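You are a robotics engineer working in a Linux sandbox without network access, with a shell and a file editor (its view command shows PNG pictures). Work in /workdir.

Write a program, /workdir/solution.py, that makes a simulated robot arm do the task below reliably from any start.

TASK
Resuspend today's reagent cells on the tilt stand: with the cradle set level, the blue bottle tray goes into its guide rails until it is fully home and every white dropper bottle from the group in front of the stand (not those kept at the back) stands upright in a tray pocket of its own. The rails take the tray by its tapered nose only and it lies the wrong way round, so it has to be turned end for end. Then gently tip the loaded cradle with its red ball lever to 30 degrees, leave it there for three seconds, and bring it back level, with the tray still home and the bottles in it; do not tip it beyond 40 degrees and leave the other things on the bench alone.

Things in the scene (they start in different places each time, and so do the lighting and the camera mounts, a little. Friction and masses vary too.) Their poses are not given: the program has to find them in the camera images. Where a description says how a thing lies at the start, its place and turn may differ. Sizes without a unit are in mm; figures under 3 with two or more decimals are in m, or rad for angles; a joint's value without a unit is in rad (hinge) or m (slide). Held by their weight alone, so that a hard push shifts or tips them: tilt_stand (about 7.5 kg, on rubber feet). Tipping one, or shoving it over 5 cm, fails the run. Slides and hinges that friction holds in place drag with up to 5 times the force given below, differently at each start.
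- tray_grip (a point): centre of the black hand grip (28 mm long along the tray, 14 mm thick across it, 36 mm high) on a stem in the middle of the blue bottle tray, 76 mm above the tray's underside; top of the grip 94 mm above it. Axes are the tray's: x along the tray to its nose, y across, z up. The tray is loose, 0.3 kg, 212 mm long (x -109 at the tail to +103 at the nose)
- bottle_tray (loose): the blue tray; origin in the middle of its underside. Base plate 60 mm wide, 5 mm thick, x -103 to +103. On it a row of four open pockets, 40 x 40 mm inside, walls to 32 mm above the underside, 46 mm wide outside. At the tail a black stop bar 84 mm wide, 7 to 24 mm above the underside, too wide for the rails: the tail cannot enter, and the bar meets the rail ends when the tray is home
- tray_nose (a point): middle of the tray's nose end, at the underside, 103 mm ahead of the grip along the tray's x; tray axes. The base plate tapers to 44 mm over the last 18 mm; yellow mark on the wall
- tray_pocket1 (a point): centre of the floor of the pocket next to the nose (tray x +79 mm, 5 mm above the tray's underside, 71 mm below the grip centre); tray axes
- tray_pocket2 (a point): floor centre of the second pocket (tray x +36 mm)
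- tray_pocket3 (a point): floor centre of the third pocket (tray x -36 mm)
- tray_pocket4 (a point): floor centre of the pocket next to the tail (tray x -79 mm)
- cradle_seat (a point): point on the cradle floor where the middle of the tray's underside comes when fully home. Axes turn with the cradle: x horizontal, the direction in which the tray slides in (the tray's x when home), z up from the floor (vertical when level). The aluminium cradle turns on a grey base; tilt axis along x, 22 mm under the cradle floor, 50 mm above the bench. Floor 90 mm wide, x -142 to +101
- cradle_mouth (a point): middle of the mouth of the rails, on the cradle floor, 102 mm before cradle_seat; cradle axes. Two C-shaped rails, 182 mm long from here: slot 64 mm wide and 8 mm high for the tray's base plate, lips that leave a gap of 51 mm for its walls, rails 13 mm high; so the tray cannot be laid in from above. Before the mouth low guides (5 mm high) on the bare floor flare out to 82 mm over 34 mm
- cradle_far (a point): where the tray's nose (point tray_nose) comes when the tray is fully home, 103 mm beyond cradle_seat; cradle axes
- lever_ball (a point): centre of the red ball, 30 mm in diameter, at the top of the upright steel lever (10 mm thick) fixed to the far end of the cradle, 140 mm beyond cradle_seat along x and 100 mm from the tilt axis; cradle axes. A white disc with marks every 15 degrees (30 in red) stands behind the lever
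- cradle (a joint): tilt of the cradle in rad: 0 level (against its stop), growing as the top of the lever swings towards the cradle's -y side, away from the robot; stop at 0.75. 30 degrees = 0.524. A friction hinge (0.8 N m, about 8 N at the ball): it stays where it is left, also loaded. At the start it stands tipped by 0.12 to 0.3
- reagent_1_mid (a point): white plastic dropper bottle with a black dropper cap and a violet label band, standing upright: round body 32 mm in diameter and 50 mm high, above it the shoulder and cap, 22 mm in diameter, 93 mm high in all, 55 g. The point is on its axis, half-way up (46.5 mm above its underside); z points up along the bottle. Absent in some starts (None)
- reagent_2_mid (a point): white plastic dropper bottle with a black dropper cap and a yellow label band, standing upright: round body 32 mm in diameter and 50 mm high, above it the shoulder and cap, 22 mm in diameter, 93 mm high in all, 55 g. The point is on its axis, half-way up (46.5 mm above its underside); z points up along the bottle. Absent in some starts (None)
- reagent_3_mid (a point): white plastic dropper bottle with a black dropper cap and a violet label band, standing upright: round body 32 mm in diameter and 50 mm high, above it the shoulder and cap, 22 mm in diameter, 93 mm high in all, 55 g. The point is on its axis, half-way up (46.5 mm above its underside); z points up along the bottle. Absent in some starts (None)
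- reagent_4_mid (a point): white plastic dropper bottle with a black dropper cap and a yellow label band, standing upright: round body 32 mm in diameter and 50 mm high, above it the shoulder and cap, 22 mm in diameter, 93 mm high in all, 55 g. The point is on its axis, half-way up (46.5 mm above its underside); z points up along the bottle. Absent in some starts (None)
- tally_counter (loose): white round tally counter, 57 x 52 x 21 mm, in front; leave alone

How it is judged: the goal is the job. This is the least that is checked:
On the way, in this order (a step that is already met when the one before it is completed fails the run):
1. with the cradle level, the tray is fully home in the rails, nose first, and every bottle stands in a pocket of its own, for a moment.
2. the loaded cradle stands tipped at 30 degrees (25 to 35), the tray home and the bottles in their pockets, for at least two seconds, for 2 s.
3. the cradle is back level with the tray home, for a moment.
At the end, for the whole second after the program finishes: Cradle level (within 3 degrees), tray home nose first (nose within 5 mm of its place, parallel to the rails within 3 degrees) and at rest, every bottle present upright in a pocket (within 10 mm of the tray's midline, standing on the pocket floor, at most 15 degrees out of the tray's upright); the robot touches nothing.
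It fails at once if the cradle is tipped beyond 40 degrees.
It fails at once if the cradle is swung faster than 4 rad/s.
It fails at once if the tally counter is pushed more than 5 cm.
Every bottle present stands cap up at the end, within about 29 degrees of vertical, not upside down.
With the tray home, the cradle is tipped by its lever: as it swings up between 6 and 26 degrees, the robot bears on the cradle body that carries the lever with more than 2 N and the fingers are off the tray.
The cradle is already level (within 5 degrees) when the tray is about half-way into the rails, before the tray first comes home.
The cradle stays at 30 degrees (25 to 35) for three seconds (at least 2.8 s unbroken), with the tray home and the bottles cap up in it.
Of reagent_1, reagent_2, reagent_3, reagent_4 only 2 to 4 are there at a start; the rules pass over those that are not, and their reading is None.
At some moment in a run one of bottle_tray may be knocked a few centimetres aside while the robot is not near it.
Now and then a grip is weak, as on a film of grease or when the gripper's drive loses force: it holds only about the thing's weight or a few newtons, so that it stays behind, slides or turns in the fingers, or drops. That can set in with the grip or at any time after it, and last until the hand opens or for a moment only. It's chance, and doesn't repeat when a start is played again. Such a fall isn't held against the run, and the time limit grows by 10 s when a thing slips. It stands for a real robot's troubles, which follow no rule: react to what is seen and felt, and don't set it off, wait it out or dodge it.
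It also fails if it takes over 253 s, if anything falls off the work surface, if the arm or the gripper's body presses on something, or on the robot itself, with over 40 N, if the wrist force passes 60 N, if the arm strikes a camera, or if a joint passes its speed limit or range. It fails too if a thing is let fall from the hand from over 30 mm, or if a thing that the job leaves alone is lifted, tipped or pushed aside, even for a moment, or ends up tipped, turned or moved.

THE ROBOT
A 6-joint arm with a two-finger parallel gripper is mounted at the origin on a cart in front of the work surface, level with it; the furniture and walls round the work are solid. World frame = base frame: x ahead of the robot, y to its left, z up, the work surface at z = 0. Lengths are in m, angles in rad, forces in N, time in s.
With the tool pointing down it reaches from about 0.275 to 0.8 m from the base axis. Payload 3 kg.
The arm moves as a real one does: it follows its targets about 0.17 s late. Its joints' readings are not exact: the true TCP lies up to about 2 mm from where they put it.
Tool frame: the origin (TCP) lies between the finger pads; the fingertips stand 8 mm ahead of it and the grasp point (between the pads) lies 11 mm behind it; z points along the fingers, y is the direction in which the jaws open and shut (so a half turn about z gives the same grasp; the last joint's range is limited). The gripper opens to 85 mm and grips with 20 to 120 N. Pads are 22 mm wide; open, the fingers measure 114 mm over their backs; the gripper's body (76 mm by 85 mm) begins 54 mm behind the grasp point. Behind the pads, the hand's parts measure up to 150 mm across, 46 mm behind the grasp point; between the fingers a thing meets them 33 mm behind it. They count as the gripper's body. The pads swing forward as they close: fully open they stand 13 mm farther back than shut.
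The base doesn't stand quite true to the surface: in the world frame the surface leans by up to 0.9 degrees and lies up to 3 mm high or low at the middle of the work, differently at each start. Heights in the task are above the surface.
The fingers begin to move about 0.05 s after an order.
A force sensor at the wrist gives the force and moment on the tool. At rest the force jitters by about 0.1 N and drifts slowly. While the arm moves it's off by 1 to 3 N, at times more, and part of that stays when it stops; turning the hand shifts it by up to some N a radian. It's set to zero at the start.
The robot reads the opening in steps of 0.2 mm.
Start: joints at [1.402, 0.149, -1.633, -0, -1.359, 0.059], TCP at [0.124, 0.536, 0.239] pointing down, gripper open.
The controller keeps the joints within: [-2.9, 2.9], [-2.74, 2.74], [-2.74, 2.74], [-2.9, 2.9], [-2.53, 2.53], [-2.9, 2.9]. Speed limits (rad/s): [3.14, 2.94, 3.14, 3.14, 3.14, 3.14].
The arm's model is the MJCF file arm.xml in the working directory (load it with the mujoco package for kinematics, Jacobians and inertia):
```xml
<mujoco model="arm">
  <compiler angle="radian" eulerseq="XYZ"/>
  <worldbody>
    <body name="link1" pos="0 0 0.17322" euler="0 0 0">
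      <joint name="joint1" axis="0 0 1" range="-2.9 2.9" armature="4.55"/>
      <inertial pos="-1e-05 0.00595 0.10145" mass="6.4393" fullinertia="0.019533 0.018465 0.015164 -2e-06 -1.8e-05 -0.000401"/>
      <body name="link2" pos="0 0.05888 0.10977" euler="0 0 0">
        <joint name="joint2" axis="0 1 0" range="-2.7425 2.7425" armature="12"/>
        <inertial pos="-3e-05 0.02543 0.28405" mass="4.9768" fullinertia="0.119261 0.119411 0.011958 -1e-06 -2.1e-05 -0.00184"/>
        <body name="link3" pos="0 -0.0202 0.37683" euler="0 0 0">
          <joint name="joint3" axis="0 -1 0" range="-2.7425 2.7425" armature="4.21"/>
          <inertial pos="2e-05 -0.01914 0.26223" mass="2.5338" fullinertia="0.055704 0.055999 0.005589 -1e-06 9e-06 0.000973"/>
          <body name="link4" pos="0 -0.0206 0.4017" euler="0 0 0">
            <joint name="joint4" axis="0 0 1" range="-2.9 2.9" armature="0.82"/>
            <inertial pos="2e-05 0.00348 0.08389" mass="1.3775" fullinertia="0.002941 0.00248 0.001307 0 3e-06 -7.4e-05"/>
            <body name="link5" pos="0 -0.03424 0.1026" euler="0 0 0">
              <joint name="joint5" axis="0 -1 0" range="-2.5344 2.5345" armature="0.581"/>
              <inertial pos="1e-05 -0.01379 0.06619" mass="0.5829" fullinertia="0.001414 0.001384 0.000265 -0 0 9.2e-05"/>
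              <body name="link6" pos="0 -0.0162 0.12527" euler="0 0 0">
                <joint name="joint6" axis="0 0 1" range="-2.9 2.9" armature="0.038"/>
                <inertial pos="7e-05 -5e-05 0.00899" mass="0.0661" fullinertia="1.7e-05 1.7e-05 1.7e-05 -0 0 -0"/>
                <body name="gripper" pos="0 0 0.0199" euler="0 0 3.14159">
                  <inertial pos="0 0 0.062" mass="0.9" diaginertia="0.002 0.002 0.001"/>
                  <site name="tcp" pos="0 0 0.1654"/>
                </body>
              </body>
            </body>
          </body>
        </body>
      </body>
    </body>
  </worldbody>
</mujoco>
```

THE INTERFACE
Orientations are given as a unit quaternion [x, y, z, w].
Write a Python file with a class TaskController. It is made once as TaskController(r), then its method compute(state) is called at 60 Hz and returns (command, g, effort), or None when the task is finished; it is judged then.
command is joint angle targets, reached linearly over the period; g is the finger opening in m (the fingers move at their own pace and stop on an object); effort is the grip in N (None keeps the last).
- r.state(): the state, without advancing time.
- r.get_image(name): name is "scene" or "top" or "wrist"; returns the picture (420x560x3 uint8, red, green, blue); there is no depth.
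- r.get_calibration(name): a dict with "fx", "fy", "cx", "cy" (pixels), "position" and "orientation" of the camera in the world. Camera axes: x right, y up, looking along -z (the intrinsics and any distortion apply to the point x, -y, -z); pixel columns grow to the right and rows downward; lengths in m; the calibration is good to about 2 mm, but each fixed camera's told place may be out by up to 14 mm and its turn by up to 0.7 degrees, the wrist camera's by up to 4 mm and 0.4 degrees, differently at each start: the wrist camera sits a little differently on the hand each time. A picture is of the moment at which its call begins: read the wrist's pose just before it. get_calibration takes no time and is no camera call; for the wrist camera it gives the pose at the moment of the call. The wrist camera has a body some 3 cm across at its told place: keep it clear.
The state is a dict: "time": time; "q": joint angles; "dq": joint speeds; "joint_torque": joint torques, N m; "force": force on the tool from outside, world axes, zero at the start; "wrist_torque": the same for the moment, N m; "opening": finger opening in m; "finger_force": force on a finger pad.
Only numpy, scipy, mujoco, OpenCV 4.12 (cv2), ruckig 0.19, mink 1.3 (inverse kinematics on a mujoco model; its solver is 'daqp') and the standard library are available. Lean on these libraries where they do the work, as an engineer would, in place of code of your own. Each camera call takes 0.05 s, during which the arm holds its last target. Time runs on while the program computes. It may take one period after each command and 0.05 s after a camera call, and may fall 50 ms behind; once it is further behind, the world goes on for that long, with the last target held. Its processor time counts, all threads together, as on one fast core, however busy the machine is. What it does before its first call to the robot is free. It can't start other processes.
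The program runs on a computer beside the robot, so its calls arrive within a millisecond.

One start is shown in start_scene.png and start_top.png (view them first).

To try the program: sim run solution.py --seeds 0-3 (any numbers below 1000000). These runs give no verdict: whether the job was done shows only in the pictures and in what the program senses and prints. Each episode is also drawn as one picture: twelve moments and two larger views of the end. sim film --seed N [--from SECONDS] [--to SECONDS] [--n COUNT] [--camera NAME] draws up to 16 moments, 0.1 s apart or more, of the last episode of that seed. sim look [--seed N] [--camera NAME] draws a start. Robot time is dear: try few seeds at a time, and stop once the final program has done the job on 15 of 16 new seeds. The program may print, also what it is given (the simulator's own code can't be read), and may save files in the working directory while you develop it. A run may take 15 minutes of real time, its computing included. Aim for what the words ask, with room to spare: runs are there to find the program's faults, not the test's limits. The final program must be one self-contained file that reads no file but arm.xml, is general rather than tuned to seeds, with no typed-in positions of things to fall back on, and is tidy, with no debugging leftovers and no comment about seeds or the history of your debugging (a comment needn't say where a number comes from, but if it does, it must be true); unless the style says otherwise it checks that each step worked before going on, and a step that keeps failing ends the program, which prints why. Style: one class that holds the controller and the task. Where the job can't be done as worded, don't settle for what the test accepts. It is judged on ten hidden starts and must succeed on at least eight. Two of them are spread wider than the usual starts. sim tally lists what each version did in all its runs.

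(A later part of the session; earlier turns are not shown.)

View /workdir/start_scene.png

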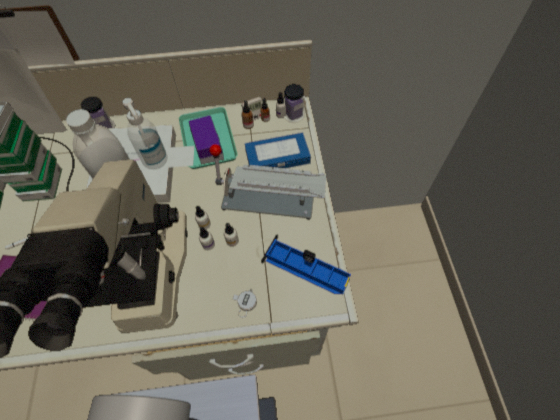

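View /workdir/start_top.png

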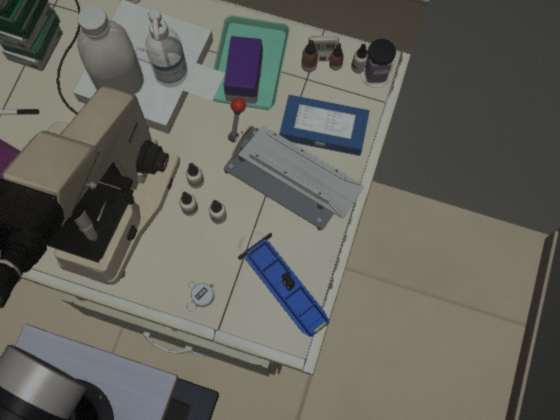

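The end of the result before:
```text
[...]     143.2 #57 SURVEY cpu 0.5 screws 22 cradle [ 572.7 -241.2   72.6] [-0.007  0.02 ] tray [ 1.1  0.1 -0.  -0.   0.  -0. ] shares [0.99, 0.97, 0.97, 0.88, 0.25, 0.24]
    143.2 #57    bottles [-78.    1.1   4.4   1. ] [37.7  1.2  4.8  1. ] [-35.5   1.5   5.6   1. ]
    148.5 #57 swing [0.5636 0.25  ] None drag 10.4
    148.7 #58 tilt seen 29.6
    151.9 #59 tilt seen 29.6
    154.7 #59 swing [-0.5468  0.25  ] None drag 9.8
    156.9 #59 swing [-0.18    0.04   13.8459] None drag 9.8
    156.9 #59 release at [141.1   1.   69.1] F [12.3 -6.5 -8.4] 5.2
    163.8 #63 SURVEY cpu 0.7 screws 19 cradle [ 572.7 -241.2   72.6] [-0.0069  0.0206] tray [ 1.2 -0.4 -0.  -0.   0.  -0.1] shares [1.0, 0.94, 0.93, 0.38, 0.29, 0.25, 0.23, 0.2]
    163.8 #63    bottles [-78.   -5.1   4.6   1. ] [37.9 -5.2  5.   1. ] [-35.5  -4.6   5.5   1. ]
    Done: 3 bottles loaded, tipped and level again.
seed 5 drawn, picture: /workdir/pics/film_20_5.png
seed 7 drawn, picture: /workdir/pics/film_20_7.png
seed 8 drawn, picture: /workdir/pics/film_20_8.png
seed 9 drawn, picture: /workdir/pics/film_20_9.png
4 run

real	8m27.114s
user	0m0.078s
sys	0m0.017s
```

```bash
cd /workdir; cat > dev/t4.py <<'E'
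from off import *
for run,ks in ((99028,(11,15,23,27,38,63)),(90448,(11,22,52)),(93003,(11,22,52))):
  V(run,8);lev=c.level;print(run,lev[2,1])
  for k in ks:
    o=[]
    for i in range(k-3,k+1):
        v=V(run,i);b=[b for b in c._blobs(v.colour['red']>.5,300) if c._in_sight(v,b).all()]
        o.append(apply(inv(lev),c._on_plane(v,b[0].mean(0),lev@pose(BALL)))[:2]*1e3 if b else [np.nan]*2)
    print(k,np.round(o,1).ravel())
    if k in(15,38):
      V(run,k+1);cr=c.cradle
      for i in range(k-3,k+1):
        v=V(run,i);u=c._project(v,apply(cr,LANDMARKS));d,j=c._spots(v).query(u);print('    ',np.round(np.where(d[:,None]<5,v.spots.data[j]-u,np.nan),1)[:,0])
V(99028,8);trace(99028,21.3,23.5,6);trace(99028,32,34.5,6)
E
python dev/t4.py; grep -e inhand -e 'fit cap' dev/runs/93003/log.txt | head -6
```

```text
99028 5.194284927104054e-06
11 [141.1  -3.7   nan   nan   nan   nan 142.2  -1.8]
15 [141.   -3.7   nan   nan   nan   nan 142.3  -1.8]
     [-0.3  0.2 -0.2  0.   0.1  0.1 -0.3]
     [ 0.1  0.1  0.2  0.1 -0.1 -0.9  nan]
     [-0.   0.2  0.3  0.   0.1  0.1  nan]
     [-0.1 -0.2  0.1  0.   0.1 -0.   1.5]
23 [141.   -3.6   nan   nan   nan   nan 142.2  -1.9]
27 [141.   -3.7   nan   nan   nan   nan 142.2  -1.9]
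38 [141.   -3.3   nan   nan   nan   nan 142.1  -1.7]
     [-0.3  0.   nan  0.1 -0.1  0.  -0.8]
     [ 0.2  0.4  0.3  3.9  nan -1.7  nan]
     [ 0.1  0.1  0.1 -0.2  0.2  0.2  nan]
     [-0.1 -0.2  0.   0.   0.  -0.2  0.4]
63 [140.8  -3.4   nan   nan   nan   nan 142.2  -1.7]
90448 5.941865822231587e-07
11 [  nan   nan   nan   nan   nan   nan 140.9  -1.3]
22 [  nan   nan   nan   nan   nan   nan 140.8  -1.2]
52 [  nan   nan   nan   nan   nan   nan 140.8  -1.1]
93003 1.9040013498750675e-05
11 [  nan   nan   nan   nan   nan   nan 140.9  -0.6]
22 [  nan   nan   nan   nan   nan   nan 140.9  -0.6]
52 [  nan   nan   nan   nan   nan   nan 140.9  -0.6]

21.32 [141.2  -8.9  68.2] [140.9  -5.2  71.7] [-1.5 -2.9 -7.2] 34.0 3.8
21.42 [141.3  -6.8  68.5] [140.9  -3.8  71.7] [-1.4 -2.6 -6.7] 34.0 3.7
21.52 [141.4  -4.9  68.8] [140.9  -2.9  71.7] [-1.4 -2.4 -7.2] 34.0 3.7
21.62 [141.5  -3.7  69. ] [140.9  -2.7  71.6] [-0.9 -2.5 -6.7] 34.0 3.7
21.72 [141.5  -2.9  69.1] [140.9  -2.7  71.5] [-1.1 -2.5 -6.9] 34.0 3.5
21.82 [141.5  -2.7  69.1] [141.   -2.5  71.4] [-1.2 -2.5 -6.7] 34.0 3.5
21.92 [141.5  -2.7  69. ] [141.   -2.2  71.4] [-1.2 -2.4 -6.3] 34.0 3.5
22.02 [141.5  -2.7  68.9] [141.   -1.8  71.3] [-1.4 -2.7 -6.2] 34.0 3.7
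22.12 [141.5  -2.4  68.9] [141.   -1.5  71.3] [-1.3 -2.8 -5.8] 34.0 3.7
22.22 [141.5  -2.   68.9] [141.   -1.1  71.2] [-1.4 -2.6 -5.8] 34.0 3.7
22.32 [141.5  -1.7  68.9] [141.   -0.7  71.2] [-1.8 -2.7 -5.9] 34.0 3.7
22.42 [141.6  -1.3  68.9] [141.   -0.4  71.1] [-1.7 -2.9 -5.7] 34.0 3.7
22.52 [141.5  -1.2  68.9] [141.  -0.  71.] [-1.5 -5.4 -7.6] 34.0 4.6
22.62 [141.5  -1.1  68.9] [141.5  -1.1  68.9] [-1.6 -7.6 -8.7] 34.0 5.4
22.72 [141.5  -1.3  68.8] [141.5  -1.1  68.9] [-0.9 -5.6 -7.2] 34.0 4.6
22.82 [141.6  -1.1  68.7] [141.5  -1.1  68.9] [-0.3  5.9 -0.8] 42.3 0.0
22.92 [141.6  -1.1  68.7] [141.5  -1.1  68.9] [-0.2  6.1 -0.9] 47.9 0.0
23.02 [141.6  -1.1  68.7] [141.5  -1.1  68.9] [-0.3  6.1 -1. ] 47.9 0.0
23.12 [141.6  -0.6  68.6] [141.5  -1.1  70.8] [-0.5  6.2 -1.2] 47.9 0.0
23.22 [141.8   0.2  68.4] [141.5  -1.1  78. ] [-0.2  6.2 -1.2] 47.9 0.0
23.32 [142.1   1.7  68.9] [141.4  -1.1  91.3] [ 0.   6.3 -2. ] 47.9 0.0
23.42 [142.7   1.3  77.3] [141.2  -1.1 109. ] [-0.3  6.2 -2. ] 47.9 0.0

32.01 [141.3  -4.6  72.5] [140.8  -4.5  72.3] [-0.3  6.3 -1.1] 34.1 0.0
32.11 [141.3  -4.5  72.5] [140.8  -4.2  72.3] [-0.1  6.2 -1.3] 34.0 0.0
32.21 [141.3  -4.3  71.9] [140.8  -3.6  72.4] [-0.   6.4 -0.9] 34.0 0.0
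32.31 [141.3  -3.5  69.6] [140.8  -2.8  72.4] [-0.4  6.1 -0.9] 34.0 0.0
32.41 [141.5  -2.1  67.4] [140.8  -2.4  72.4] [-0.2  6.2 -1.1] 34.0 0.1
32.51 [141.4  -1.8  68.8] [140.8  -2.3  72.4] [ 0.2  6.  -1.1] 34.0 0.1
32.61 [141.5  -1.8  70.8] [140.8  -2.2  72.4] [ 0.1  6.6 -0.9] 34.0 0.0
32.71 [141.4  -2.1  71.9] [140.8  -1.9  72.4] [-0.1  6.4 -1. ] 34.0 0.0
32.81 [141.4  -2.1  72.1] [140.8  -1.5  72.4] [-0.3  6.  -1.1] 34.0 0.0
32.91 [141.5  -1.7  72.1] [140.8  -1.1  72.4] [-0.2  5.9 -1.4] 34.0 0.0
33.01 [141.5  -1.3  72.2] [140.8  -0.8  72.4] [-0.2  5.9 -1.1] 34.0 0.0
33.11 [141.5  -1.   72.4] [140.8  -0.4  72.4] [-0.4  5.7 -1.4] 34.0 0.2
33.21 [141.5  -0.8  72.5] [140.8  -0.   72.4] [-0.5  3.6 -2.6] 34.0 0.7
33.31 [141.5  -0.6  72.5] [140.8   0.4  72.4] [-0.2  1.9 -4.1] 34.0 1.6
33.41 [141.4  -0.4  72.5] [140.8   0.7  72.4] [ 0.1 -0.9 -6.2] 34.0 2.7
33.51 [141.4  -0.3  72.6] [140.9   1.1  72.4] [ 0.3 -2.2 -6.4] 34.0 3.3
33.61 [141.4  -0.2  72.6] [140.9   1.4  72.3] [ 0.9 -4.6 -8. ] 34.0 4.1
33.71 [141.4  -0.1  72.6] [140.9   1.8  72.1] [ 1.2 -6.7 -9.3] 34.0 4.9
33.81 [141.4  -0.1  72.6] [141.4  -0.1  72.6] [ 1.  -6.5 -8. ] 34.0 5.0
33.91 [141.4  -0.   72.7] [141.4  -0.1  72.6] [-0.1  5.9 -1.7] 35.5 0.5
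34.01 [141.4  -0.   72.7] [141.4  -0.1  72.6] [-0.4  6.3 -1.1] 47.7 0.0
34.11 [141.4  -0.   72.7] [141.4  -0.1  72.6] [-0.4  6.3 -1.1] 47.9 0.0
34.21 [141.4  -0.   72.7] [141.4  -0.1  73. ] [-0.5  6.1 -1.3] 47.9 0.0
34.31 [141.5   0.7  72.4] [141.4  -0.1  77.3] [-0.3  5.9 -1.4] 47.9 0.0
34.41 [141.7   1.9  72.3] [141.3  -0.1  87.6] [-0.1  6.1 -1.4] 47.9 0.0
60.2 #23 fit cap [-0.6 -0.8  0.   0.  -0.   0. ] 1.0
62.5 #24 inhand 48
63.7 #25 inhand 48
65.2 #26 inhand 48
71.2 #27 fit cap [ 0.3 -0.4 -0.   0.  -0.  -0. ] 0.97
73.5 #28 fit cap [-0.2 -0.4  0.   0.  -0.   0. ] 1.0
```

```bash
cd /workdir; PYTHONPATH=dev python - <<'E'
from ed import Ed
e=Ed()
e('''                      for view, points, seen in matches]
''','''                      for view, points, seen in matches]
            if not calibrate:
                misses = [m - 0.8 * m.sum(axis=0) / max(len(m), 1) for m in misses]
''')
e('''        taken to stay flat on the bench.
''','''        taken to stay flat on the bench, and a shift of a whole picture counts for little,
        as the joints' readings can cause one.
''')
e("        self._fit_cradle(views, gate=2)\n","        if self._fit_cradle(views, gate=2.5) < 8:\n            raise RuntimeError(\"the stand is no longer where it was\")\n")
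e("abs(self.cradle[2, 1]) < 0.032","abs(self.cradle[2, 1]) < 0.04")
e.save()
E
cat > dev/t4.py <<'E'
from off import *
import glob
for f in sorted(glob.glob('dev/runs/[0-9]*/log.txt')):
  run=f.split('/')[2];o=[]
  for l in open(f):
    if 'SURVEY' in l:
        k=int(l.split()[1][1:]);vs=[V(run,i) for i in range(k-3,k+1)]
        c.cradle=c._best_cradle(vs,[c._turned(c.level,a) for a in np.arange(-.04,.75,.02)]);c._fit_cradle(vs,5);n=c._fit_cradle(vs,2.5);o.append('%.0f(%d)'%(1e3*c.cradle[2,1],n))
  print(run,*o)
V(93003,26);trace(93003,65,70.2,12)
E
python dev/t4.py
```

```text
102335 19(24) 13(21) 14(21) 12(21) 15(21) 15(21) 13(20) 15(21)
114235 6(26) 0(20) -2(21) -1(22) 0(20)
119152 20(25) 18(24) 16(24) 11(21) 13(22) 13(22) 13(22) 10(20) 12(20) 11(19)
120567 22(25) 21(24) 17(19) 16(19) 17(19) 16(20) 18(20)
83572 12(25) 8(22) 7(22) 6(21) 5(20)
90448 19(24) 10(20) 13(21) 9(19)
90856 -4(23) -11(22) -11(22) -11(21) -10(22) -12(21) -11(22) -11(21)
93003 9(24) 1(19) -1(20) 3(19)
93387 8(26) 0(19) -2(20) -2(19)
99028 25(26) 27(26) 28(26) 29(26) 29(26) 16(23) 19(22) 16(19)

65.02 [ 78.5  60.4 121.8] [ 80.6  60.2 121. ] [-3.9  3.5 -0.3] 21.5 22.7
65.27 [ 80.4  60.3 121.4] [ 80.6  60.1 121. ] [-3.9  3.5 -0.5] 21.5 22.7
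65.47 [ 80.7  59.5 121.2] [ 80.6  51.  121. ] [-4.2  4.  -0.6] 21.5 22.7
65.67 [ 82.5  47.  122. ] [ 80.6  23.3 121. ] [-3.7  4.2 -0.6] 21.5 22.7
65.87 [ 86.1  21.1 121.6] [ 80.6   2.4 121. ] [-3.5  3.6 -0.6] 21.9 8.4
66.07 [ 85.7   3.9 120.3] [ 80.6   0.2 120.9] [-3.9  3.6 -0.6] 21.3 25.5
66.27 [ 81.9   1.2 120. ] [ 80.5   0.1 112.3] [-4.3  4.  -0.7] 21.3 25.5
66.47 [ 80.7  -1.9 115.1] [ 80.4   0.1 106. ] [-4.   3.4  0.1] 21.3 25.5
66.67 [ 80.2  -0.2 107.3] [ 80.4   0.1 106. ] [-4.1  3.8 -1.1] 21.3 25.5
66.87 [ 80.1  -0.1 106.5] [ 80.4   0.1 105.2] [-3.8  3.7 -0.6] 21.3 25.5
67.07 [ 80.1  -0.1 104.7] [80.4  0.1 99.4] [-3.9  3.7 -0.4] 21.3 25.5
67.27 [80.   0.1 98.5] [80.3  0.1 93.4] [-4.1  3.6 -0.1] 21.3 25.5
67.47 [79.9  0.1 92.5] [80.2  0.1 87.6] [-4.1  4.  -0.4] 21.3 25.5
67.67 [79.8  0.2 87.6] [80.2  0.1 87. ] [-4.1  3.9 -0.5] 21.3 25.5
67.87 [79.9  0.  87. ] [80.2  0.1 85.3] [-4.1  3.5 -0.5] 21.3 25.5
68.07 [79.8 -0.1 84.9] [80.1  0.1 81.3] [-4.3  3.6 -0.4] 21.3 25.5
68.27 [79.8  0.1 80.6] [80.1  0.1 77.3] [-3.8  3.4 -0.7] 21.3 25.5
68.47 [79.9  0.1 76.8] [80.1  0.1 73.4] [-4.3  3.8 -0.3] 21.3 25.5
68.67 [80.2 -0.  74.5] [80.1  0.1 73. ] [-2.9  5.3 12.4] 21.3 26.8
68.87 [80.2 -0.1 74.5] [80.1  0.1 73. ] [-3.1  5.9 12.3] 21.3 26.8
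69.07 [80.2 -0.2 74.5] [80.1  0.1 73. ] [-3.3  6.8 12.8] 21.3 26.9
69.27 [80.2 -0.2 74.5] [80.1  0.1 73. ] [-3.2  6.7 12.9] 21.3 26.9
69.47 [80.2 -0.2 74.5] [80.   0.1 72.1] [-3.2  6.7 12.8] 21.3 26.9
69.67 [80.3 -0.7 74.5] [80.   0.1 70.5] [-4.   6.6 12.7] 21.3 26.9
69.87 [80.5 -0.8 74.4] [80.3 -0.8 74.4] [-6.   7.1 18.9] 21.3 27.6
70.07 [80.5 -0.7 74. ] [80.3 -0.8 74.4] [-3.9  3.7 -0. ] 40.0 0.0
```

```bash
cd /workdir; PYTHONPATH=dev python - <<'E'
from ed import Ed
e=Ed()
e('''        return (yield from self._move(
            goal, speed, lambda: (self.free_force - self.state["force"]) @ direction > force))
''','''
        def resisted():
            return (self.free_force - self.state["force"]) @ direction > force

        if (yield from self._move(goal, speed, resisted)):
            return True
        for _ in self._wait(ARM_LAG):
            if resisted():
                yield from self._halt()
                return True
            yield
        return False

    def _halt(self):
        self.q = np.array(self.state["q"])
        self.hand = self._fk(self.q)
        yield from self._wait(0.1)
''')
e('''                self.q = np.array(self.state["q"])
                self.hand = self._fk(self.q)
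                yield from self._wait(0.1)
''','''                yield from self._halt()
''')
e("DT = 1 / 60\n","DT = 1 / 60\nARM_LAG = 0.2\n")
e('''        yield from self._wait(0.1)
        for _ in range(40):
            if np.abs''','''        yield from self._wait(0.05)
        for _ in range(40):
            if np.abs''')
e.between("        tilt = self._tilt(self.cradle)\n        for lead","        yield from self._wait(HOLD_TIME)",'''        lead = 2 * LEVER_PLAY       # the pads' play and the arm's give
        yield from self._swing(TIP_ANGLE - self._tilt(self.cradle) + lead, 0.25)
        corrections = 0.0
        while abs(miss := TIP_ANGLE - (yield from self._see_tilt())) > 0.03:
            corrections += abs(miss)
            if corrections > 0.12:
                raise RuntimeError("the lever does not follow the hand")
            yield from self._swing(miss, 0.25)
''')
e('''        self.tipped = abs(tilt - TIP_ANGLE) < 0.05
''','''        self.tipped, self.held_tilt = abs(tilt - TIP_ANGLE) < 0.05, tilt
''')
e("        self.tipped = False\n        self.task","        self.tipped, self.held_tilt = False, 0.0\n        self.task")
e('''            print(f"Done: {self.bottle_count} bottles loaded, tipped and level again.")''','''            print(f"Done: {self.bottle_count} bottles in pockets, held at "
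                  f"{np.degrees(self.held_tilt):.1f} degrees; now the cradle is at "
                  f"{np.degrees(self.cradle[2, 1]):.1f} degrees and the tray "
                  f"{1000 * norm((self.tray - self.cradle)[:3, 3]):.1f} mm from its seat.")''')
e('''        grasps = (pose(BALL, "XY", (-TIP_ANGLE / 2, np.pi - lean)) @ pose((0, 0, BALL_DEPTH))''','''        grasps = (pose(BALL, "XY", (-TIP_ANGLE / 2, np.pi - lean)) @ pose((0, 0, BALL_DEPTH))''')
e.save()
E
cat > dev/t5.py <<'E'
import off
from off import *
rng=np.random.default_rng(0)
for g in ((.5,.5,.5),(1.35,1.35,1.35),(1.12,1,.82),(.86,1,1.16)):
  R.get_image=lambda s,n:np.clip(s.d[n][1]*np.array(g)+rng.normal(0,2,(420,560,3)),0,255).astype('u1')
  print(g)
  for run,k in ((99028,11),(93003,11),(93003,52),(90448,11),(90448,52),(90856,11),(90856,44),(119152,86)):
    vs=[V(run,i) for i in range(k-3,k+1)]
    c.cradle=c._best_cradle(vs,[c._turned(c.level,a) for a in np.arange(-.04,.75,.02)]);c._fit_cradle(vs,5);n=c._fit_cradle(vs,2.5);c.level=c.cradle
    c.tray=c._find_tray(vs);B=c._find_bottles(vs)
    print('  ',run,k,n,round(c.cradle[2,1],3),None if c.tray is None else six(inv(c.cradle)@c.tray),[c._pocket_of(b) for b in B],end=' ')
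    if k==11 and run!=99028: print(c._rough_ball(V(run,0)),[c._nose_mark(V(run,i)) for i in (15,17,18)],end='')
    print()
E
python dev/t5.py; awk 'length>100' solution.py; sed -n 50,400p solution.py
```

```text
(0.5, 0.5, 0.5)
   99028 11 26 0.025 [-131.1  161.6  -79.1   -0.2    0.3  170.6] [None, None, None] 
   93003 11 24 0.01 [-167.4  192.7  -76.3   -0.     2.9 -170.3] [None, None, None, None] [ 0.6733 -0.0988  0.148 ] [array([273.0216,  35.4524], dtype=float32), array([272.9222,  35.3644], dtype=float32), array([273.5175,  35.4737], dtype=float32)]
   93003 52 19 0.004 [ 1.  -0.4 -0.   0.   0.  -0.2] [3, 0, 1, 2] 
   90448 11 24 0.018 [-115.1  138.6  -79.4   -0.3    1.1  170. ] [None, None, None, None] [ 0.654  -0.0971  0.148 ] [array([274.0276,  38.4362], dtype=float32), array([275.2401,  38.405 ], dtype=float32), array([274.784 ,  38.9854], dtype=float32)]
   90448 52 20 0.009 [ 1.3 -0.1 -0.   0.   0.  -0. ] [3, 1, 0, 2] 
   90856 11 23 -0.004 [-175.1  163.1  -79.    -1.9    0.3  165.4] [None, None, None, None] [ 0.6284 -0.0899  0.148 ] [array([277.0704,  34.9927], dtype=float32), array([276.6161,  34.9147], dtype=float32), array([276.8571,  35.0024], dtype=float32)]
   90856 44 21 -0.01 [ 0.5  0.3  0.   0.  -0.   0.1] [1, 0, None, None] 
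   119152 86 20 0.01 [ 1.2 -0.2 -0.   0.   0.  -0. ] [3, 0, 1, 2] 
(1.35, 1.35, 1.35)
   99028 11 26 0.026 [-131.1  161.6  -79.6    0.1    0.9  170.6] [None, None, None] 
   93003 11 24 0.01 [-167.3  192.5  -76.9    0.8   -3.3 -170.3] [None, None, None, None] [ 0.6731 -0.099   0.148 ] [array([272.1321,  35.7547], dtype=float32), array([272.0957,  35.7204], dtype=float32), array([273.24 ,  35.955], dtype=float32)]
   93003 52 18 0.002 [ 1.  -0.3  0.   0.  -0.  -0.2] [0, 3, 1, 2] 
   90448 11 24 0.017 [-115.   138.7  -79.5   -0.3    1.2  170. ] [None, None, None, None] [ 0.6537 -0.0971  0.148 ] [array([273.0558,  38.6205], dtype=float32), array([275.5987,  38.657 ], dtype=float32), array([274.6429,  38.9901], dtype=float32)]
   90448 52 20 0.01 [ 1.3 -0.1  0.  -0.  -0.  -0.1] [3, 1, 0, 2] 
   90856 11 23 -0.004 [-175.3  163.1  -79.1   -0.9    2.9  165.4] [None, None, None, None] [ 0.6285 -0.0898  0.148 ] [array([276.8554,  34.9928], dtype=float32), array([276.3516,  35.0723], dtype=float32), array([276.8455,  35.4803], dtype=float32)]
   90856 44 22 -0.01 [0.4 0.2 0.  0.  0.  0.1] [1, 0, None, None] 
   119152 86 20 0.01 [ 1.2 -0.2  0.   0.   0.  -0. ] [3, 0, 1, 2] 
(1.12, 1, 0.82)
   99028 11 26 0.023 [-131.3  161.8  -79.    -0.1    0.4  170.6] [None, None, None] 
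   93003 11 24 0.01 [-167.4  192.4  -76.8    1.8   -3.2 -170.3] [None, None, None, None] [ 0.6735 -0.0987  0.148 ] [array([273.376 ,  35.4874], dtype=float32), array([273.7489,  35.4768], dtype=float32), array([273.75  ,  35.4915], dtype=float32)]
   93003 52 19 0.004 [ 1.  -0.3  0.  -0.  -0.  -0.1] [3, 0, 1, 2] 
   90448 11 24 0.019 [-115.2  138.6  -79.5   -0.2    1.1  170. ] [None, None, None, None] [ 0.6538 -0.097   0.148 ] [array([273.7274,  38.2966], dtype=float32), array([275.1212,  38.3576], dtype=float32), array([274.5021,  38.5147], dtype=float32)]
   90448 52 19 0.009 [ 1.3 -0.2  0.  -0.   0.  -0.1] [3, 1, 0, 2] 
   90856 11 23 -0.004 [-175.1  163.2  -78.8   -2.1    0.3  165.4] [None, None, None, None] [ 0.6285 -0.0896  0.148 ] [array([276.8489,  35.0024], dtype=float32), array([276.1932,  34.775 ], dtype=float32), array([276.8554,  34.988 ], dtype=float32)]
   90856 44 22 -0.01 [ 0.5  0.2 -0.   0.  -0.   0. ] [1, None, 0, None] 
   119152 86 20 0.012 [ 1.2 -0.2 -0.   0.   0.  -0. ] [3, 0, 1, 2] 
(0.86, 1, 1.16)
   99028 11 25 0.036 [-131.3  160.7  -80.8   -0.1    0.9  170.6] [None, None, None] 
   93003 11 24 0.009 [-167.2  192.5  -76.4    0.1   -5.3 -170.2] [None, None, None, None] [ 0.673  -0.0987  0.148 ] [array([273.3729,  35.5028], dtype=float32), array([273.5546,  35.4885], dtype=float32), array([273.6647,  35.5   ], dtype=float32)]
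   93003 52 18 0.002 [ 1.  -0.4 -0.  -0.  -0.  -0.2] [3, 0, 1, 2] 
   90448 11 9 0.029 [-114.9  138.   -80.7   -0.1    1.6  169.9] [None, None, None, None] [ 0.6537 -0.0971  0.148 ] [array([273.6116,  38.3554], dtype=float32), array([275.349 ,  38.3961], dtype=float32), array([274.5826,  38.5072], dtype=float32)]
   90448 52 4 -0.017 [ 1.2 -0.4  0.   0.   0.   1.1] [3, 1, 0, 2] 
   90856 11 23 -0.005 [-175.1  163.2  -78.6   -1.4    0.2  165.4] [None, None, None, None] [ 0.6286 -0.0898  0.148 ] [array([277.,  35.], dtype=float32), array([275.8598,  35.2487], dtype=float32), array([277.    ,  35.4858], dtype=float32)]
   90856 44 22 -0.011 [ 0.5  0.3  0.  -0.   0.   0.1] [1, 0, None, None] 
   119152 86 20 0.012 [ 1.2 -0.3  0.   0.  -0.  -0.1] [3, 1, 0, 2] 
                        and self._clearance(drop, 0.06, obstacles) > 0.01 and self._reachable(drop)):
            return pose(s * shift) @ start @ nudge(np.r_[0, 0, 0, s * swing]) @ pose(angles=s * twist)
    """Points on a solid of revolution about z, given as (radius, height) rings."""
    turn = np.linspace(0, 2 * np.pi, 24, endpoint=False)
    return np.array([(r * np.cos(a), r * np.sin(a), z) for r, z in rings for a in turn])


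# Robot
DT = 1 / 60
ARM_LAG = 0.2
JOINT_RANGE = np.array([2.865, 2.7, 2.7, 2.85, 2.48, 2.85])
OVER_THE_TOP = ([2.8, 0.0, 0.0, 0.0, -1.36, -0.8], [2.7, 0.05, 1.35, 0.0, 1.84, -1.8])
LEFT_LIMIT = -0.01      # the hand keeps to the right of this y, clear of the microscope
SAFE_HEIGHT = 0.22
LIFT = 0.12             # takes a thing from the bench over the bottles
LIGHT_GRIP, FIRM_GRIP = 22.0, 60.0
BUMP_FORCE, LEVER_FORCE = 22.0, 48.0
MAX_TRIES = 6

# Stand, in the cradle's frame (origin at the seat)
PIVOT = pose((0, 0, -0.022))
FLOOR_HEIGHT = 0.072
MOUTH_X = -0.102
BALL = np.array([0.140, 0, 0.078])
BALL_WIDTH, LEVER_LENGTH = 0.030, 0.100
BALL_DEPTH = 0.006      # how far behind the TCP the ball is taken
LEVER_PLAY = 0.02       # angle by which the hand leads the ball that it pushes
SCREWS = box((-0.080, 0, 0.065), (-0.0335, 0.0335), (0.0135,))
LANDMARKS = np.vstack([SCREWS, BALL])
TIP_ANGLE = np.radians(30)
HOLD_TIME = 3.0

# Tray and bottle, each in its own frame. A shape is a list of (convex solid, colour).
NOSE_X = 0.103
GRIP_HEIGHT, GRIP_WIDTH = 0.076, 0.014
POCKETS = box((0.079, 0.036, -0.036, -0.079), (0,), (0.005,))
TRAY_SHAPE = [
    (np.vstack([box((-0.103, 0.085), (-0.03, 0.03), (0, 0.005)),
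                box((0.103,), (-0.022, 0.022), (0, 0.005))]), "blue"),
    (box((-0.102, 0.102), (-0.023, 0.023), (0.005, 0.032)), "blue"),
    (box((-0.109, -0.103), (-0.0415, 0.0415), (0.014, 0.023)), "black"),
]
GRIP_SHAPE = [(box((-0.0135, 0.0135), (-0.0065, 0.0065), (0.059, 0.093)), "black")]
CAP_HEIGHT, CAP_WIDTH, BODY_WIDTH = 0.071, 0.022, 0.032
CAP_SHAPE = [
    (lathe((0.0106, 0.0585), (0.0106, 0.066)), "black"),
    (lathe((0.0078, 0.066), (0.0054, 0.0902), (0.0033, 0.093)), "black"),
]


class TaskController:
    """The task is a generator that yields once per control period.

    A step that goes wrong raises RuntimeError; the main loop recovers and tries again.
    """

    def __init__(self, r):
        cv2.setNumThreads(1)
        self.robot = r
        self.arm = mink.Configuration(mujoco.MjModel.from_xml_path("arm.xml"))
        self.tcp_task = mink.FrameTask("tcp", "site", position_cost=1.0, orientation_cost=0.3)
        self.state = r.state()
        self.q = np.array(self.state["q"])
        self.hand = self._fk(self.q)    # commanded pose of the TCP
        self.opening, self.effort = 0.085, 40.0
        self.held = None                # width of the thing in the fingers
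        self.refuge = None              # hand pose at which that thing can be put back
        self.needs_firm_grip = False    # whether a weakening grip breaks off the step
        self.free_force = np.zeros(3)   # the force reading with nothing touched
        self.hand_to_camera = inv(self.hand) @ self._told_camera("wrist")[0]
        self.mount = np.eye(4)          # true wrist camera in the frame of the told one
        self.cradle = None              # the cradle as last seen
        self.level = None               # the cradle when it is against its stop
        self.levelled = False
        self.lever_drag = 8.0
        self.tray = None
        self.bottles = []
        self.bottle_count = 0
        self.vacated = []               # places on the bench that things were taken from
        self.tipped, self.held_tilt = False, 0.0
        self.task = self._run()

    def compute(self, state):
        self.state = state
        try:
            next(self.task)
        except StopIteration:
            return None
        return self.q, self.opening, self.effort

    # ------------------------------------------------------------------ the task

    def _run(self):
        try:
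            ball = self._rough_ball(self._picture("top"))
            for q in OVER_THE_TOP:
                yield from self._move_joints(q)
            yield from self._find_stand(ball)
            tries, trouble = Counter(), {}
            step = self._level_cradle
            while step:
                name = step.__name__.strip("_").replace("_", " ")
                stage = (name, len(self._free_pockets()))
                tries[stage] += 1
                if tries[stage] > MAX_TRIES:
                    why = trouble.get(stage, "the survey shows it undone")
                    raise RuntimeError(f"'{name}' keeps failing: {why}")
                try:
                    yield from step()
                except RuntimeError as error:
                    trouble[stage] = error
                    print(f"{self.state['time']:.1f} s, {name}: {error}")
                    yield from self._recover()
                yield from self._survey()
                step = self._next_step()
            print(f"Done: {self.bottle_count} bottles in pockets, held at "
                  f"{np.degrees(self.held_tilt):.1f} degrees; now the cradle is at "
                  f"{np.degrees(self.cradle[2, 1]):.1f} degrees and the tray "
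                  f"{1000 * norm((self.tray - self.cradle)[:3, 3]):.1f} mm from its seat.")
        except RuntimeError as error:
            print(f"Stopped: {error}")

    def _next_step(self):
        """The first step that the last survey shows undone, or None."""
        if not self.levelled or abs(self._tilt(self.cradle)) > 0.02:
            return self._level_cradle
        if not self._tray_home():
            self.tipped = False
            return self._insert_tray
        if len(POCKETS) - len(self._free_pockets()) < max(self.bottle_count, 2):
            self.tipped = False
            return self._load_bottles
        return None if self.tipped else self._tip_cradle

    def _recover(self):
        """Put back whatever is still in the fingers and lift the hand clear."""
        self.needs_firm_grip = False
        if self.held and self.refuge is not None:
            try:
                if norm((self.hand - self.refuge)[:2]) > 0.005:
                    yield from self._move(self._raised(self.hand, 0.012), 0.1)
                    yield from self._move(self._raised(self.refuge, LIFT), 0.2)
                yield from self._set_down(self.refuge)
            except RuntimeError as error:
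                print(f"{self.state['time']:.1f} s, putting back: {error}")
                if self.held:
                    yield from self._feel(self._at_height(self.hand, self.refuge[2, 3]), 0.015)
        if self.held:
            yield from self._release()
        yield from self._rise()

    # The lever

    def _level_cradle(self):
        self.levelled = False
        yield from self._take_lever()
        yield from self._swing_to_stop(self._tilt(self.cradle))
        yield from self._release()
        yield from self._rise()

    def _tip_cradle(self):
        yield from self._take_lever()
        lead = 2 * LEVER_PLAY       # the pads' play and the arm's give
        yield from self._swing(TIP_ANGLE - self._tilt(self.cradle) + lead, 0.25)
        corrections = 0.0
        while abs(miss := TIP_ANGLE - (yield from self._see_tilt())) > 0.03:
            corrections += abs(miss)
            if corrections > 0.12:
                raise RuntimeError("the lever does not follow the hand")
            yield from self._swing(miss, 0.25)
        yield from self._wait(HOLD_TIME)
        tilt = yield from self._see_tilt()
        self.tipped, self.held_tilt = abs(tilt - TIP_ANGLE) < 0.05, tilt
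        yield from self._swing_to_stop(tilt + 2 * LEVER_PLAY)
        yield from self._release()
        yield from self._rise()

    def _take_lever(self):
        """Put a pad on either side of the ball; the hand is upright at half the swing.

        The pads leave a little play, so that the arm does not strain against the hinge.
        """
        grasps = (pose(BALL, "XY", (-TIP_ANGLE / 2, np.pi - lean)) @ pose((0, 0, BALL_DEPTH))
                  for lean in np.radians(np.arange(0, 45, 4)))
        stations = [self._turned(self.level, a) for a in (-0.05, TIP_ANGLE + 0.05)]
        goal = self.cradle @ self._first_reachable(grasps, stations)
        self.opening = BALL_WIDTH + 0.024
        yield from self._move(self._at_height(goal, SAFE_HEIGHT))
        yield from self._move(goal, 0.08)
        yield from self._tare()
        self.opening, self.effort = BALL_WIDTH + 2 * LEVER_PLAY * LEVER_LENGTH, 100.0
        self.held, self.refuge = BALL_WIDTH, None
        yield from self._wait(0.2)

    def _swing(self, angle, rate, stop_force=LEVER_FORCE):
        """Turn the hand about the tilt axis, until stop_force or until it is past level."""
        axis = self.level @ PIVOT
        start = inv(axis) @ self.hand
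        along = np.cross((np.copysign(1, angle), 0, 0), start[:3, 3]) @ start[:3, :3]
        along /= norm(along)
        drags = []

        def ended():
            force = self.state["force"] - self.free_force
            drags.append(-force @ self.hand[:3, :3] @ along)
            _, y, z = apply(inv(axis) @ self._fk(self.state["q"]), (0, 0, -BALL_DEPTH))
            past_level = angle < 0 and np.arctan2(-y, z) + LEVER_PLAY < -0.025
            return past_level or np.mean(drags[-3:]) > stop_force or norm(force) > LEVER_FORCE + 4

        yield from self._follow(
            lambda s: axis @ pose(axes="X", angles=s * angle) @ start, abs(angle), rate, 0.6,
            ended, soft=np.eye(3) - np.outer(along, along))
        if abs(angle) > 0.06 and rate > 0.1:
            self.lever_drag = np.median(drags[len(drags) // 2:])

    def _swing_to_stop(self, tilt):
        """Creep onto the stop: little more than the hinge's drag would shift the stand."""
        if tilt > 0.03:
            yield from self._swing(0.01 - tilt, 0.25)
        yield from self._swing(-0.18, 0.04, min(self.lever_drag + 4, LEVER_FORCE))
        self.levelled = True

    # The tray

    def _insert_tray(self):
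        if self.tray is None:
            raise RuntimeError("the tray is not to be seen standing on the bench or the cradle")
        in_rails = self._in_rails(self.tray)
        if not in_rails:
            yield from self._inspect_tray()
        turned = self.tray @ pose(angles=np.pi * (self.tray[:3, 0] @ self.level[:3, 0] < 0))
        grasps = (pose((0, 0, GRIP_HEIGHT), "YZX", (-lean, yaw, np.pi)) @ pose((0, 0, 0.011))
                  for yaw in (0, np.pi) for lean in np.radians(np.arange(0, 20, 3)))
        grasp = self._first_reachable(grasps, [self.tray, turned, self.level @ pose((0.01, 0, 0))])
        pick = self.tray @ grasp
        self.opening = GRIP_WIDTH + 0.02
        yield from self._move(self._raised(pick, 0.06))
        self._fit_tray([(yield from self._look())], self.tray, (0, 1, 5), tolerance=0.005)
        yield from self._move(pick, 0.08)
        yield from self._grip(GRIP_WIDTH, FIRM_GRIP)
        if not in_rails:
            grasp[2, 3] = (inv(self.tray) @ self._fk(self.state["q"]))[2, 3]
            yield from self._present_tray(grasp, turned)
        yield from self._push_home(grasp)
        yield from self._release()
        yield from self._rise()

    def _inspect_tray(self):
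        """Measure the loose tray from close by."""
        views = []
        for side in (0.06, -0.06):
            target = self.tray[:3, 3] + side * self.level[:3, 1]
            views.append((yield from self._look_at(target, 0.36)))
        self.tray = self._fit_tray(views, self.tray, range(6), tolerance=0.015)
        seen = inv(self.level) @ self.tray
        if seen[2, 2] > np.cos(0.08):
            flat = self.level @ pose(seen[:3, 3], "Z", np.arctan2(seen[1, 0], seen[0, 0]))
            self.tray = self._fit_tray(views, flat, (0, 1, 2, 5), tolerance=0.015)

    def _present_tray(self, grasp, turned):
        """Lift the tray, turn it end for end and bring its nose to the mouth of the rails."""
        self.refuge = self.hand
        mark = self._nose_mark(self._picture("wrist"))
        yield from self._move(self._raised(self.hand, LIFT), 0.15)
        self._check_mark(mark, self._picture("wrist"), required=False)
        yield from self._move(self._raised(turned @ grasp, LIFT))
        self.refuge = turned @ grasp
        self._check_mark(mark, self._picture("wrist"))
        entry = self.level @ pose((MOUTH_X - NOSE_X - 0.020, 0, 0)) @ grasp
        yield from self._move(self._raised(entry, 0.03))
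        self._check_mark(mark, self._picture("wrist"))
        yield from self._move(self._raised(entry, 0.005), 0.08)
        yield from self._tare()
        if (inv(self.level) @ self.tray)[2, 3] < -0.06:
            self.vacated += [self.tray[:3, 3] + x * turned[:3, 0] for x in (0.05, 0.08, 0.02)]

    def _check_mark(self, mark, view, required=True):
        if mark is None and not required:
            return
        now = self._nose_mark(view)
        if mark is None or now is None or norm(now - mark) > 4:
            raise RuntimeError("the tray has moved in the fingers")

    def _push_home(self, grasp):
        """Slide along the rails, giving way across them, until the stop bar is felt."""
        soft = np.eye(3) - np.outer(grasp[0, :3], grasp[0, :3])
        forward, up = self.level[:3, 0], self.level[:3, 2]

        def push(x, speed, force, sink=0.0):
            depth = (inv(self.level) @ self.hand @ inv(grasp))[0, 3]
            goal = pose(max(x - depth, 0) * forward - sink * up) @ self.hand
            return self._move(goal, speed, soft=soft, stop=lambda: (
                self.free_force - self.state["force"]) @ forward > force)

        mouth = MOUTH_X - NOSE_X
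        for sink in (0.005, 0.002, 0.002):
            yield from push(mouth - 0.002, 0.03, 8.0, sink * (self.refuge is not None))
            if not (yield from push(mouth + 0.016, 0.018, 8.0)):
                break
            yield from self._move(pose(-0.022 * forward) @ self.hand, 0.05)
        else:
            raise RuntimeError("the nose catches at the mouth of the rails")
        self.refuge, self.needs_firm_grip = None, False
        yield from push(-0.008, 0.05, 12.0)
        yield from push(0.010, 0.008, 9.0)

    # The bottles

    def _load_bottles(self):
        loose = [b for b in self.bottles if self._pocket_of(b) is None]
        if not loose:
            raise RuntimeError("a bottle is missing")
        standing = [b for b in loose if b[2, 2] > 0.8]
        if not standing:
            yield from self._stand_up(loose[0])
        for pocket in self._free_pockets()[-len(loose):][:len(standing)]:
            bottle, grasp, drop = self._plan_bottle(standing, pocket)
            standing = [b for b in standing if b is not bottle]
            yield from self._load_bottle(bottle, grasp, drop, pocket)

    def _plan_bottle(self, bottles, pocket):
        """The bottle with the most room round it, its grasp and the hand's pose at the pocket."""
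        options = []
        for bottle in bottles:
            obstacles = self._obstacles(bottle)
            for turn, lean in np.radians(list(product(range(-180, 180, 20), range(-25, 26, 5)))):
                grasp = self._cap_grasp(np.pi + turn, lean)
                room = self._clearance(bottle @ grasp, CAP_WIDTH + 0.014, obstacles)
                cost = 0.001 * abs(turn) + 0.012 * abs(lean) - min(room, 0.012)
                options.append((cost, bottle, grasp, lean))
        for _, bottle, grasp, lean in sorted(options, key=lambda option: option[0]):
            drop = self.tray @ pose(POCKETS[pocket]) @ self._cap_grasp(np.pi * (lean >= 0), lean)
            if self._reachable(drop) and self._reachable(bottle @ grasp):
                return bottle, grasp, drop
        raise RuntimeError("no bottle can be reached")

    @staticmethod
    def _cap_grasp(yaw, lean):
        return pose((0, 0, CAP_HEIGHT), "ZYX", (yaw, lean, np.pi)) @ pose((0, 0, 0.007))

    def _load_bottle(self, bottle, grasp, drop, pocket):
        pick = bottle @ grasp
        self.opening = 0.06
        yield from self._move(self._at_height(pick, SAFE_HEIGHT))
        yield from self._move(self._raised(pick, 0.06))
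        seen, share = self._fit([(yield from self._look())], CAP_SHAPE, bottle, (0, 1))
        if share < 0.5:
            raise RuntimeError("the bottle is not where it was")
        bottle[:3, 3] = seen[:3, 3]
        pick = bottle @ grasp
        self.opening = CAP_WIDTH + 0.014
        yield from self._move(pick, 0.08)
        yield from self._grip(CAP_WIDTH, LIGHT_GRIP)
```

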